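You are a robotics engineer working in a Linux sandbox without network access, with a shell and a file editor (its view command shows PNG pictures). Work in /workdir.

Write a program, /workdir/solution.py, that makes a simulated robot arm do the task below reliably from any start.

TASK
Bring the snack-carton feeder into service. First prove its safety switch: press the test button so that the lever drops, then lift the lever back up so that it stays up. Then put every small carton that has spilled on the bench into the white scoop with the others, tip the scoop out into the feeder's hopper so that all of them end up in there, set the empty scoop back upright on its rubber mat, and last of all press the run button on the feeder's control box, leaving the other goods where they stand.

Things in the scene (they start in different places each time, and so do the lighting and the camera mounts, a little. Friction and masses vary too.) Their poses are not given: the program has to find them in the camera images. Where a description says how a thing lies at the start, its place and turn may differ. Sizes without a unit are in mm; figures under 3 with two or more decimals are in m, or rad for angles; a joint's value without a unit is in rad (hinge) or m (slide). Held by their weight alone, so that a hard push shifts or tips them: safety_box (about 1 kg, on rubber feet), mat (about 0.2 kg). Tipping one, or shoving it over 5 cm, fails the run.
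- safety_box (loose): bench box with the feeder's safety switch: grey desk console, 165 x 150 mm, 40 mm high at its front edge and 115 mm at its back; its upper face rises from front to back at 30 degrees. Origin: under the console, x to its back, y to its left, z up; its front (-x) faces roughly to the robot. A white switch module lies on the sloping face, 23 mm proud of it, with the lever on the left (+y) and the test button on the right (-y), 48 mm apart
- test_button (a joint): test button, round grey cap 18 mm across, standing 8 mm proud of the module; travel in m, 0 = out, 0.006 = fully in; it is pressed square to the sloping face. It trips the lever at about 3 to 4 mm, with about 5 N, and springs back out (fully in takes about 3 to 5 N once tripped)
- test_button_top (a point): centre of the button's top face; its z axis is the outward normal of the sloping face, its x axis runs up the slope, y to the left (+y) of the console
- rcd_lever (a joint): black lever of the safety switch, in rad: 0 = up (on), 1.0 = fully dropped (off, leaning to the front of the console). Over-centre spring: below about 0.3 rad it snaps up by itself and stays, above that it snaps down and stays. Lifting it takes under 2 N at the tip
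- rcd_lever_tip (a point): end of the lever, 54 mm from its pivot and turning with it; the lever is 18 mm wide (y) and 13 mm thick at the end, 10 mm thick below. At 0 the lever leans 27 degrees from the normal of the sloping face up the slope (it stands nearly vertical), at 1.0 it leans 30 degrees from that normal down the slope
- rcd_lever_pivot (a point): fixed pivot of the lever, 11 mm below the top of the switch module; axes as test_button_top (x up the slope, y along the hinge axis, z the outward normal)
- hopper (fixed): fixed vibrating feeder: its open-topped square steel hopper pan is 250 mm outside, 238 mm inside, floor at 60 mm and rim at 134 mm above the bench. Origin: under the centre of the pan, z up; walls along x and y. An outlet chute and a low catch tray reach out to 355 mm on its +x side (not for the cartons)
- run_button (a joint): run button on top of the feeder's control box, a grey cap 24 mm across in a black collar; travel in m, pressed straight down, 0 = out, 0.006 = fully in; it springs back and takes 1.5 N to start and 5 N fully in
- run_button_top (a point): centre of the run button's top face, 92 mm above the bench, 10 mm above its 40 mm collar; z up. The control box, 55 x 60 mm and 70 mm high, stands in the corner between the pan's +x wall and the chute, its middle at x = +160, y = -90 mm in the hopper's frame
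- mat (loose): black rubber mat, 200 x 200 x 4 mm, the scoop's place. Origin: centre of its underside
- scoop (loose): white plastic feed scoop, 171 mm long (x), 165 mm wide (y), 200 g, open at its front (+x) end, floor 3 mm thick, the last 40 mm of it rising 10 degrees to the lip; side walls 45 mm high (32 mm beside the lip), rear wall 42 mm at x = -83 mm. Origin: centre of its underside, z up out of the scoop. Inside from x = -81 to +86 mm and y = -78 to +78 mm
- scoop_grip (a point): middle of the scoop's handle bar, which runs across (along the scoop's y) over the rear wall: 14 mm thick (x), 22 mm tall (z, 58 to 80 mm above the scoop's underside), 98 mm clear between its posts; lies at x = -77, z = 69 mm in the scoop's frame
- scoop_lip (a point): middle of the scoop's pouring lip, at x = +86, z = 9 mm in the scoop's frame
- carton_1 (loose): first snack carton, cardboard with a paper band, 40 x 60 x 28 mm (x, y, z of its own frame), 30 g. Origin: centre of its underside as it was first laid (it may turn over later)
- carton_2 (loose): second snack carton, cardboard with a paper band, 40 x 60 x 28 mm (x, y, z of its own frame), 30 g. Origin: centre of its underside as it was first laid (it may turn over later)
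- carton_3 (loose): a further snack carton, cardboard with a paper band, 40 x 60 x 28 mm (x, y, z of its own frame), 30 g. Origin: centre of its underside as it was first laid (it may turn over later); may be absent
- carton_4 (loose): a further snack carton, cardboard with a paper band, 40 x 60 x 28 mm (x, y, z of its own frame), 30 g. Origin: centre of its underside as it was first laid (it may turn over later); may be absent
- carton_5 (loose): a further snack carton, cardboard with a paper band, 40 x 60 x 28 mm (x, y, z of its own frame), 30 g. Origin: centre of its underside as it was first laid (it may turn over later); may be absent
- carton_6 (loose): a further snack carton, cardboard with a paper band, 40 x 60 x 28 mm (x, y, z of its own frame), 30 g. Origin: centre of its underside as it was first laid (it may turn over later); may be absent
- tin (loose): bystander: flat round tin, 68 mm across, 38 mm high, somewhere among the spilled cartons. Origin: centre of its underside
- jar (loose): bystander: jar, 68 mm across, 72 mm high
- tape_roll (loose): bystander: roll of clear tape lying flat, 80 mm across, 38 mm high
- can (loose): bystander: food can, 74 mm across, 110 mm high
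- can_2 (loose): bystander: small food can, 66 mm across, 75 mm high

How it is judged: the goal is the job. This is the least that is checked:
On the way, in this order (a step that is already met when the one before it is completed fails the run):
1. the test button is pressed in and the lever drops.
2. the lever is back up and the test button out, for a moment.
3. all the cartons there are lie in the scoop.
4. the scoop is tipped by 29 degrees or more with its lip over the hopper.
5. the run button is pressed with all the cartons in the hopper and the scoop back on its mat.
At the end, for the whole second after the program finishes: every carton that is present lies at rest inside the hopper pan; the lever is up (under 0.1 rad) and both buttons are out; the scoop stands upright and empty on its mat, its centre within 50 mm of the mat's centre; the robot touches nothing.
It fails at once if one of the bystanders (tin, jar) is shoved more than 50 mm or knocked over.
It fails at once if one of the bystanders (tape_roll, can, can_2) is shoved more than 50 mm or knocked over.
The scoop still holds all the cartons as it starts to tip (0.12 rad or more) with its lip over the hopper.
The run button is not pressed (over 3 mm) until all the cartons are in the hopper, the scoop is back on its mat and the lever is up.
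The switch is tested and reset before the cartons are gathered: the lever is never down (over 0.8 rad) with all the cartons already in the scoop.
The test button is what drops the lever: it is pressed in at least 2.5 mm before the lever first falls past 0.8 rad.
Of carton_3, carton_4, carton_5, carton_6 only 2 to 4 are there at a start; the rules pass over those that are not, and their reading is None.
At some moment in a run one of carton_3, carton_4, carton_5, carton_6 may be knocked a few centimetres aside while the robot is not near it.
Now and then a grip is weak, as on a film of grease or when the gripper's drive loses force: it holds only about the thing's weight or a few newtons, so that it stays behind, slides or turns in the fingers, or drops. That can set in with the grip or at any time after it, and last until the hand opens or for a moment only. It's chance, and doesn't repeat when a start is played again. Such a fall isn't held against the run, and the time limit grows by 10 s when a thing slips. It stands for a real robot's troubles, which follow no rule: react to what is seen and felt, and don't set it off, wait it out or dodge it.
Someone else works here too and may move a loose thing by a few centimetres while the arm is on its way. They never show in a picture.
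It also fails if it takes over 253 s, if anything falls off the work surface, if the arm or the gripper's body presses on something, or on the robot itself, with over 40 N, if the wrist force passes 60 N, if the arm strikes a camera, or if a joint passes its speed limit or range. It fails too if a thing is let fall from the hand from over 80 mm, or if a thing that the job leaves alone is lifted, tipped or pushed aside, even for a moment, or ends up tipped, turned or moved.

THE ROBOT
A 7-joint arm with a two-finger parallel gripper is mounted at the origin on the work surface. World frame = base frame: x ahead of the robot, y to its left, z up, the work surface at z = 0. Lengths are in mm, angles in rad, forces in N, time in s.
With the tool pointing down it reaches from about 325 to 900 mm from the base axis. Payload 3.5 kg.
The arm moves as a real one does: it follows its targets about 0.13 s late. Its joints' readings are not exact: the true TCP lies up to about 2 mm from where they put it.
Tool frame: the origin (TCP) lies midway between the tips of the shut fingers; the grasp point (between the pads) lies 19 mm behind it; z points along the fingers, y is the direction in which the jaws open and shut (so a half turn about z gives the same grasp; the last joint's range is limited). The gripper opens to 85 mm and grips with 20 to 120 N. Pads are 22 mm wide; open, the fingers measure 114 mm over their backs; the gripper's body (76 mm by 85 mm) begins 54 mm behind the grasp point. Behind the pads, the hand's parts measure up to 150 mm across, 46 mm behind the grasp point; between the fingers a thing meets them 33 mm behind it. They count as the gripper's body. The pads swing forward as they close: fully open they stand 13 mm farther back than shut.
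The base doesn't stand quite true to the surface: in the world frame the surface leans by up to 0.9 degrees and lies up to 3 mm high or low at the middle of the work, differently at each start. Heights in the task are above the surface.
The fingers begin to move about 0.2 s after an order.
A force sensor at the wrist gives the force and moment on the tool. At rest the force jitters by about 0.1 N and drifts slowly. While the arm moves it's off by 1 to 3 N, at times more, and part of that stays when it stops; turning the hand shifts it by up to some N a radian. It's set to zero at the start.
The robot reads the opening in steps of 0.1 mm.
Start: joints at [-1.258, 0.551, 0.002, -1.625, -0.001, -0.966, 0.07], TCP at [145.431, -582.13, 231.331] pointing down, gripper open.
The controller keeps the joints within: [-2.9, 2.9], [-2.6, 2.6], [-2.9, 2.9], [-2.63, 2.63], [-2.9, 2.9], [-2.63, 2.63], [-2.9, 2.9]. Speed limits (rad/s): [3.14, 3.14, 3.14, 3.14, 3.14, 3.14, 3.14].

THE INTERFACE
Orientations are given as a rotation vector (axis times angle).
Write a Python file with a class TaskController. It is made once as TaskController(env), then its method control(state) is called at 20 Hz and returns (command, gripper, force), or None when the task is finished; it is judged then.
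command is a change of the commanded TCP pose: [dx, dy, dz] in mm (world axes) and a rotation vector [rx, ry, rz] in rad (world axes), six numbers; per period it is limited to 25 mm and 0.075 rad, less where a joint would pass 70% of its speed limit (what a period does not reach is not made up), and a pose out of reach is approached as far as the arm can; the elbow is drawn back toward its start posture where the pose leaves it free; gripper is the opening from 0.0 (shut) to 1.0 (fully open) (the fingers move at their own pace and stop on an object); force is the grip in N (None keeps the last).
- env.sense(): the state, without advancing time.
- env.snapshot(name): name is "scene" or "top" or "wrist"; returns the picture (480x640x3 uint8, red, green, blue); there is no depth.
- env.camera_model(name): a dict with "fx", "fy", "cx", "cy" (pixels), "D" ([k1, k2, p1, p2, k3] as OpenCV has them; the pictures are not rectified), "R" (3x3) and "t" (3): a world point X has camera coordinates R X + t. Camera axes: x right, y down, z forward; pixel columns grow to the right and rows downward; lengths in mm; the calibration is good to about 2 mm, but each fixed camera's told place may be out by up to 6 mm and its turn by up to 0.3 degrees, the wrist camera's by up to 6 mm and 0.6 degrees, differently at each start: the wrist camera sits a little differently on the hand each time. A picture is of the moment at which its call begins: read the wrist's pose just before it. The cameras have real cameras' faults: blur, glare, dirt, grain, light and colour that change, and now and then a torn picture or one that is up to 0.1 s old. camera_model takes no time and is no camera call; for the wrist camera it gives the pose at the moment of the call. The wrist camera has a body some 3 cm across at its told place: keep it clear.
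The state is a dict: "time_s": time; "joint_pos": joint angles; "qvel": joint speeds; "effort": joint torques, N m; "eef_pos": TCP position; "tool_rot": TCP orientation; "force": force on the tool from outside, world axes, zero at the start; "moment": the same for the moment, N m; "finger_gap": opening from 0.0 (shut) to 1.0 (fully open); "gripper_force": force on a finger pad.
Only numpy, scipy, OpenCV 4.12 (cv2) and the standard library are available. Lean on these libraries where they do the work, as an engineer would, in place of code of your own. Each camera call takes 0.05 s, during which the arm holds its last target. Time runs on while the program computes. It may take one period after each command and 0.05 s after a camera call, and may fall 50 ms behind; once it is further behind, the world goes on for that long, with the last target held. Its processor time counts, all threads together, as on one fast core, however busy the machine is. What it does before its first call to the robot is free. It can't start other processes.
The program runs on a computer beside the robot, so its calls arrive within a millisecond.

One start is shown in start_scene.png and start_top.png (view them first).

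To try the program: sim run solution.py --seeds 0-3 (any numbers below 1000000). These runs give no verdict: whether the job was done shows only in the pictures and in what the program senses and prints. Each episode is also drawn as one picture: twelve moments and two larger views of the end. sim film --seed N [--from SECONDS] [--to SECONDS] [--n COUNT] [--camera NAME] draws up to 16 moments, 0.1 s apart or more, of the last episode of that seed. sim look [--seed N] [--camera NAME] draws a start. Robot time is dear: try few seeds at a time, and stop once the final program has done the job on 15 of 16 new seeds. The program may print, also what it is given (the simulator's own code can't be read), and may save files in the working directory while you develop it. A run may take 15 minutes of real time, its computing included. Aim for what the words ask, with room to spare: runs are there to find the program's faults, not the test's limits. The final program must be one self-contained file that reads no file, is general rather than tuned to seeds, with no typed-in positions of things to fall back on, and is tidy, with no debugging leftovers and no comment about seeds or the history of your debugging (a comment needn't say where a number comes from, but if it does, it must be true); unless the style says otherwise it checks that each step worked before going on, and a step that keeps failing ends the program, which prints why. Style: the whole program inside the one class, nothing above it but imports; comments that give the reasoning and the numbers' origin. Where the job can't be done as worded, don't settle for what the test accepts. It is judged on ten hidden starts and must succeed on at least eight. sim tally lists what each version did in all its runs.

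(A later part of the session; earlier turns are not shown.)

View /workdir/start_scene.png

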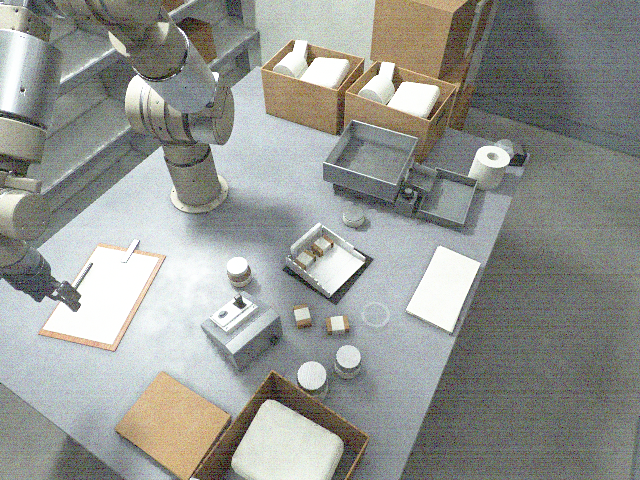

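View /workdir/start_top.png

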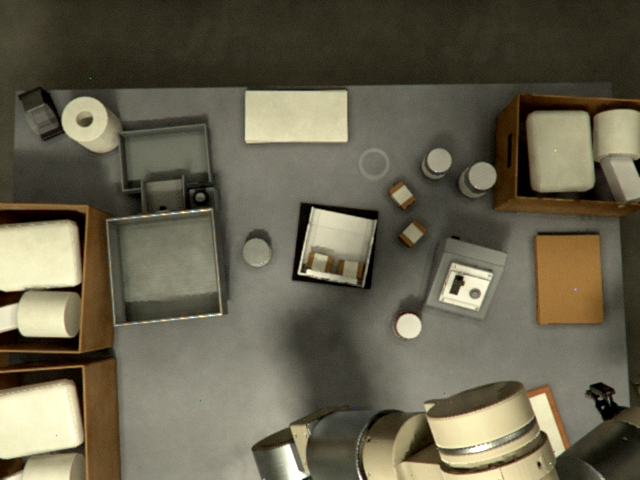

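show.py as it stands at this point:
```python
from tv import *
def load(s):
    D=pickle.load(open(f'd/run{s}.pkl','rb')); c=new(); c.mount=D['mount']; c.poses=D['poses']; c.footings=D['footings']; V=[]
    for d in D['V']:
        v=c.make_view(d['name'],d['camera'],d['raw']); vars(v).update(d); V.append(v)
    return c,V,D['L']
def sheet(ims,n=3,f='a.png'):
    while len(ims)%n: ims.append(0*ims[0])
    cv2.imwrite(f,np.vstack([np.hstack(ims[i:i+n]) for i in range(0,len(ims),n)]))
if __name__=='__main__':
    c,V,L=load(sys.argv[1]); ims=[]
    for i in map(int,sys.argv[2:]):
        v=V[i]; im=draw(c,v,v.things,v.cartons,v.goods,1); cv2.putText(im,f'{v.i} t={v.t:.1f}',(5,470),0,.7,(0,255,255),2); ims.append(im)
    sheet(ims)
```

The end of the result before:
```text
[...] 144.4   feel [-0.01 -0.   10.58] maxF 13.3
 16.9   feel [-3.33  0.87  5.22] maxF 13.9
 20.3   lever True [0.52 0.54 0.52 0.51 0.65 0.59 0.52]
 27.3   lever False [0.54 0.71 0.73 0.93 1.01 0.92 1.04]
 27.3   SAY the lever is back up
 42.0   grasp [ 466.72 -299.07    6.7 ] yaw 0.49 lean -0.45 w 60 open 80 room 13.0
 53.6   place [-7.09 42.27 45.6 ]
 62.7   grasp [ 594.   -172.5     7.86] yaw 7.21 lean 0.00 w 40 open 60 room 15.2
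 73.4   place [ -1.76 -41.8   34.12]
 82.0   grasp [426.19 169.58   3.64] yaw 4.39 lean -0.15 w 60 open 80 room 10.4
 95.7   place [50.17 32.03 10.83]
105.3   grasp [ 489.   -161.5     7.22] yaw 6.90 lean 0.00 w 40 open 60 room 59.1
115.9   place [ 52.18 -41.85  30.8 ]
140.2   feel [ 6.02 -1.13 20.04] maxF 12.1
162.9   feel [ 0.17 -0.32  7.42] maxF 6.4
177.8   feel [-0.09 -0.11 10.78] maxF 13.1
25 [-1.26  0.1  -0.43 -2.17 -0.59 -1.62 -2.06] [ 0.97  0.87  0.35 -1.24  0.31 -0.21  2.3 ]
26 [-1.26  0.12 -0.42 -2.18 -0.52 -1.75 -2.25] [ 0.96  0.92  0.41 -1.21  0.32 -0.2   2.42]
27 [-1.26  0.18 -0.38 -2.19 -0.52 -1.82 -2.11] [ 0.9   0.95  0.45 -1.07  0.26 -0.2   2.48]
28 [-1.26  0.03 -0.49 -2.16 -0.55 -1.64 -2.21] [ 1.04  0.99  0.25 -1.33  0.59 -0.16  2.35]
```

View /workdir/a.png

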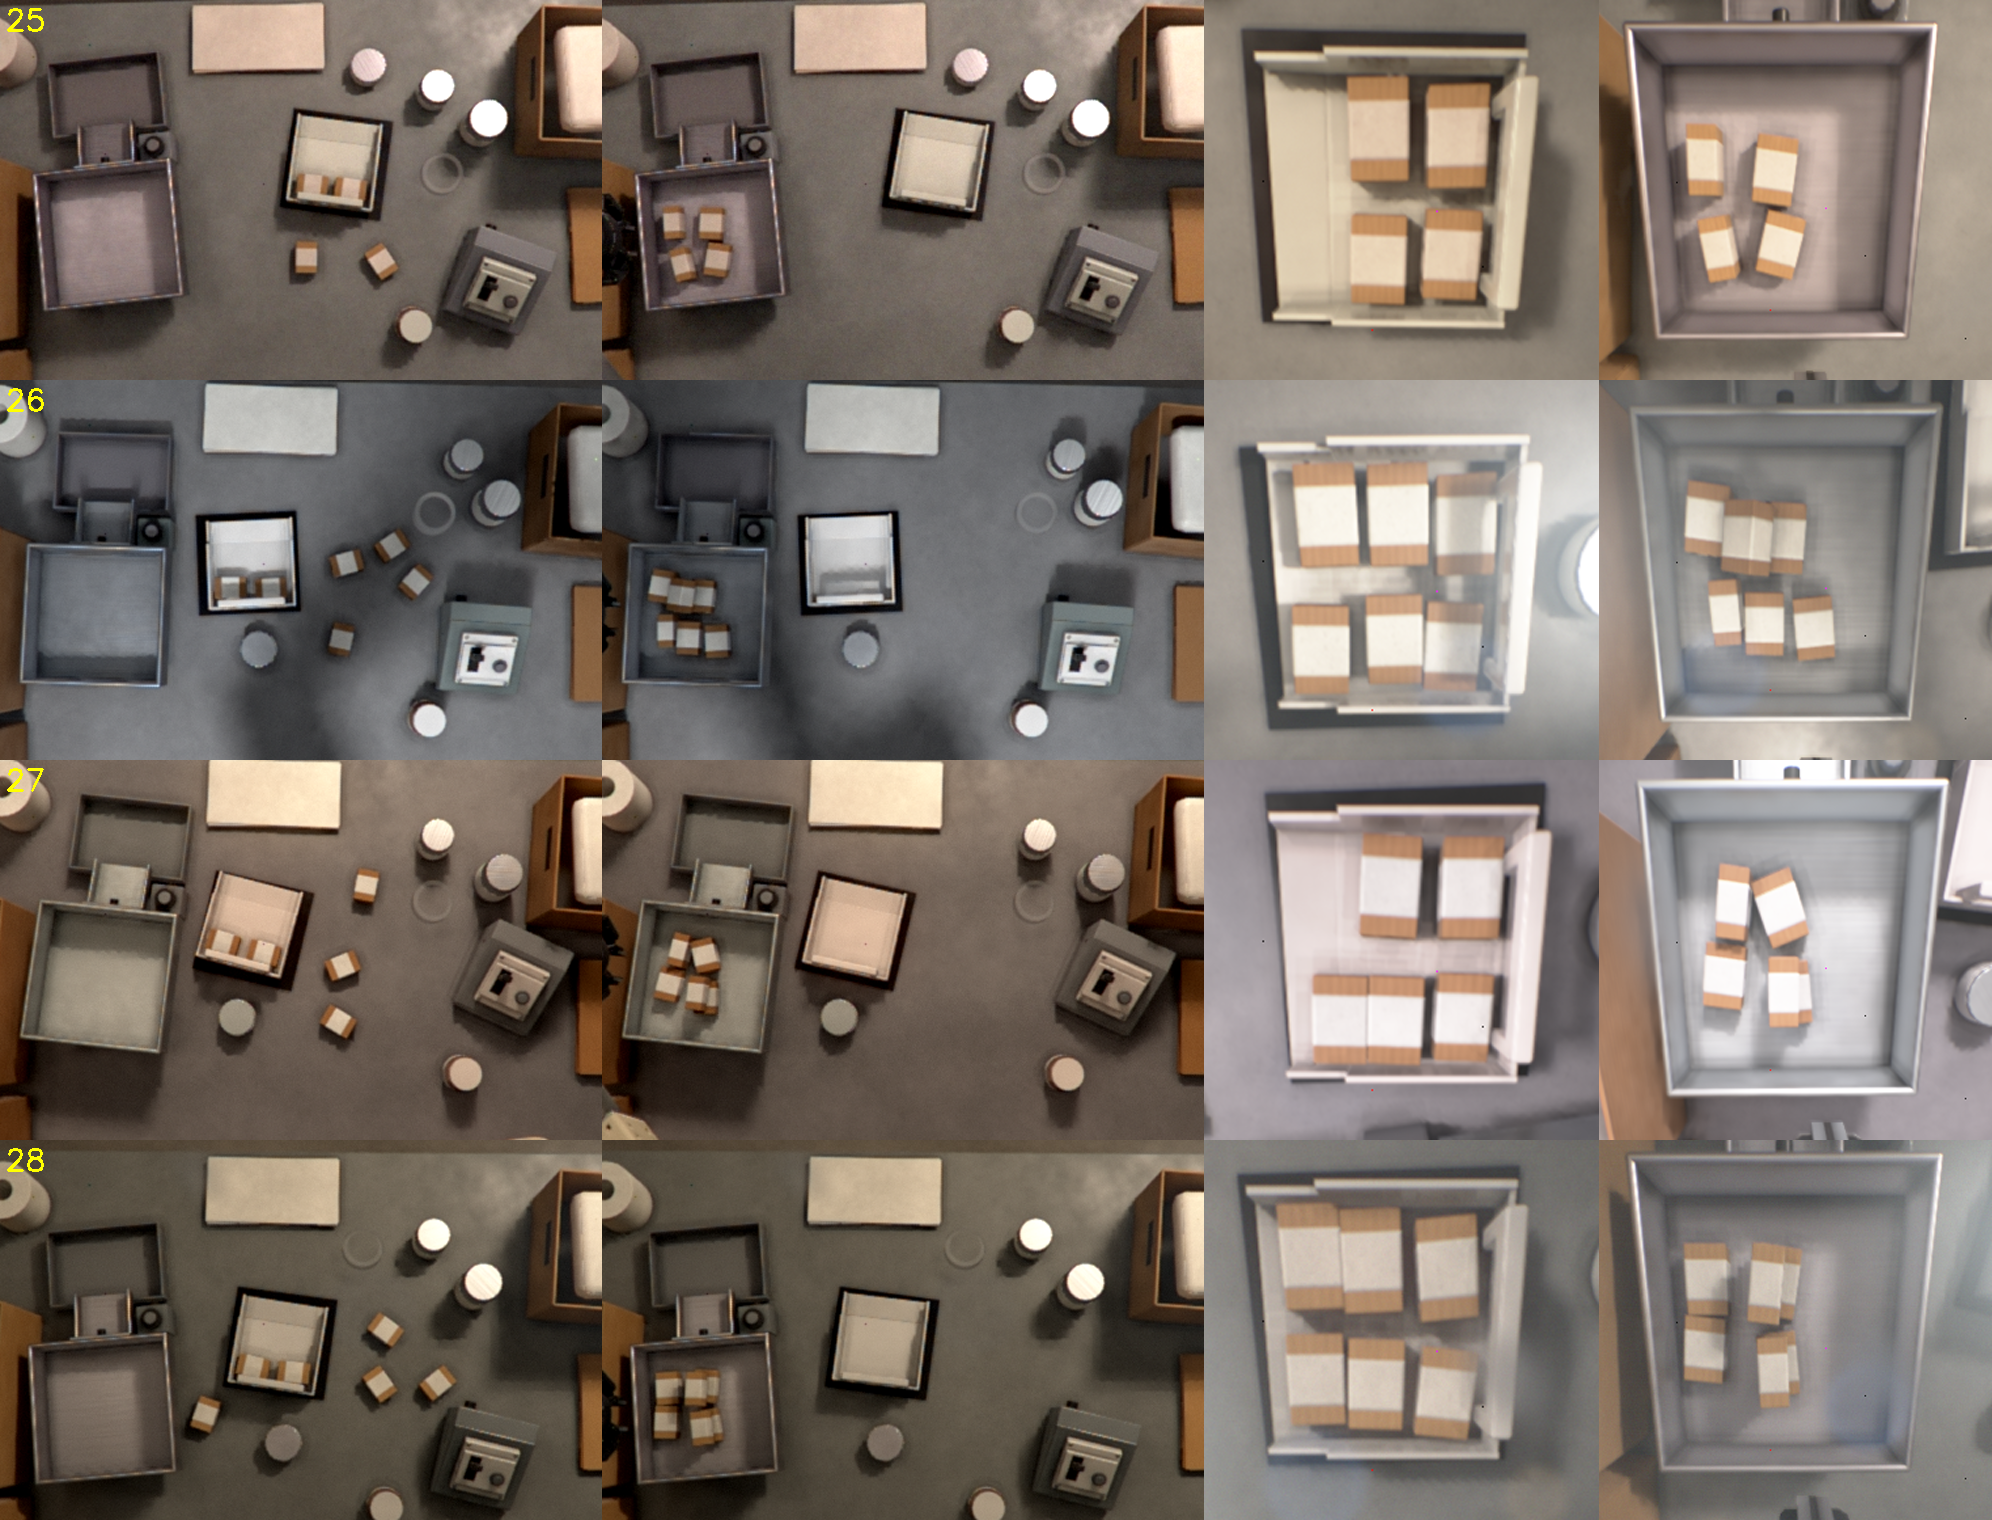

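```bash
cd /workdir; sed -n '/ 88.8 /,/^11[0-9]\./p' d/run25.txt | cut -c1-200; grep "cartons wrist" d/run26.txt | tail -4 | cut -c1-220; python3 - <<'E'
from show import *
for s in (2,3,6,9,12,20,21,22,23,24,25,26,27,28):
    c,V,L=load(s);P={}
    for v in V[3:9]:
        if v.things[0][0]!='console': continue
        c.poses['console']=v.things[-1][1]
        P[v.i]=c.sample(v.grey,c.project(v,np.array([c.lever_point(1,r,-3,y) for r in range(22,57,2) for y in range(-22,19,2)])))
    cc=lambda a,b:'%.2f'%np.corrcoef(P[a],P[b])[0,1]; n=max(P)
    print(s,'up/down',cc(5,6),cc(n-1,n),'up/up (other viewpoint)',cc(5,n),cc(3,5))
E
```

```text
 88.8   SAY put a carton in the scoop
 91.9   search scoop [26, 27] [608.14 -95.06   2.8   -0.15] 0.81
 91.9   search mat [26, 27] [611.18 -99.57  -1.4   -0.2 ] 0.76
 91.9   cartons top 26 z-1.8 []
 91.9   cartons scene 27 z-1.8 []
 95.4   cartons wrist 28 z-1.8 ['664,-484,32d h28:0.71', '730,-586,32d h28:0.68', '474,-548,87d h60:0.65', '473,-566,85d h28:0.80', '402,-562,83d h60:0.66', '402,-566,83d h28:0.71']
 95.4   cartons top 26 z6.8 ['607,-136,-7d h28:0.86', '620,-53,167d h28:0.86', '560,-123,174d h28:0.83', '575,-51,172d h28:0.83']
100.6   cartons wrist 29 z2.5 []
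100.6   cartons wrist 30 z2.5 []
100.6   cartons wrist 29 z2.5 []
100.6   cartons wrist 30 z2.5 []
104.6   search scoop [32, 33] [608.14 -95.06   2.8   -0.15] 0.81
104.6   search mat [32, 33] [611.18 -99.57  -1.4   -0.2 ] 0.76
104.6   cartons top 32 z-1.8 []
104.6   cartons scene 33 z-1.8 []
108.0   cartons wrist 34 z-1.8 ['664,-484,32d h28:0.71', '730,-586,32d h28:0.68', '474,-548,87d h60:0.65', '473,-566,85d h28:0.80', '402,-562,83d h60:0.66', '402,-566,83d h28:0.72']
111.7   fit scoop [35] [610.49 -94.05   3.12] [-9.58  0.46  0.16] share 0.98
134.3   cartons wrist 36 z-3.5 ['641,-484,22d h28:0.69', '341,-592,0d h28:0.67']
137.4   cartons wrist 37 z4.8 ['624,39,3d h28:0.92', '628,124,0d h28:0.92', '576,115,0d h28:0.91', '574,37,3d h28:0.91']
160.0   cartons wrist 40 z5.1 []
163.4   cartons wrist 44 z52.0 ['431,378,87d h28:0.94', '425,327,95d h28:0.92', '509,359,90d h28:0.87', '510,396,90d h40:0.84', '527,432,80d h28:0.83', '443,419,90d h40:0.83']
Traceback (most recent call last):
  File "<stdin>", line 9, in <module>
  File "<stdin>", line 8, in <lambda>
KeyError: 5
```

```bash
cd /workdir; python3 - <<'E'
from show import *
for s in (2,3,6,9,12,20,21,22,23,24,25,26,27,28):
    c,V,L=load(s);P={}
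    for v in V[3:9]:
        if not v.things or v.things[0][0]!='console': continue
        c.poses['console']=v.things[-1][1]
        P[v.i]=c.sample(v.grey,c.project(v,np.array([c.lever_point(1,r,-3,y) for r in range(22,57,2) for y in range(-22,19,2)])))
    if 6 not in P: continue
    cc=lambda a,b:'%.2f'%np.corrcoef(P[a],P[b])[0,1]; n=max(P)
    print(s,'up/down',cc(5,6),cc(n-1,n),'up/up (other viewpoint)',cc(5,n),cc(3,5))
c,V,L=load(26);v=V[37];p=v.things[0][1];g=c.grid(p,198,1.5)
cv2.imwrite('a.png',np.hstack([draw(c,v,v.things,v.cartons,(),1),cv2.resize(np.dstack([c.cardboard(v,g,29,1.5,.1)*255]*3).astype('u1'),(480,480))]))
print(p,[(k.pose[:2],k.score) for k in c.find_cartons(v,p[:3]+[0,0,4],110,.3)])
E
```

View /workdir/a.png

```text
3 up/down 0.49 0.45 up/up (other viewpoint) 0.99 0.78
6 up/down 0.51 0.63 up/up (other viewpoint) 0.98 0.75
9 up/down 0.50 0.50 up/up (other viewpoint) 0.98 0.76
12 up/down 0.71 0.73 up/up (other viewpoint) 0.99 0.74
20 up/down 0.51 0.50 up/up (other viewpoint) 1.00 0.80
21 up/down 0.45 0.50 up/up (other viewpoint) 0.98 0.71
22 up/down 0.54 0.53 up/up (other viewpoint) 0.97 0.73
23 up/down 0.67 0.67 up/up (other viewpoint) 0.99 0.78
24 up/down 0.52 0.48 up/up (other viewpoint) 0.98 0.86
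25 up/down 0.61 0.72 up/up (other viewpoint) 0.85 0.86
26 up/down 0.52 0.53 up/up (other viewpoint) 0.85 0.81
27 up/down 0.52 0.71 up/up (other viewpoint) 0.83 0.87
28 up/down 0.48 0.70 up/up (other viewpoint) 0.80 0.82
[578.72  79.21   0.82   0.03  -0.     0.  ] [(array([623.72,  38.71]), np.float32(0.92075115)), (array([628.22, 124.21]), np.float32(0.91526395)), (array([575.72, 115.21]), np.float32(0.91358685)), (array([574.22,  37.21]), np.float32(0.9123176)), (array([529.22,  43.21]), np.float32(0.5061127))]
```

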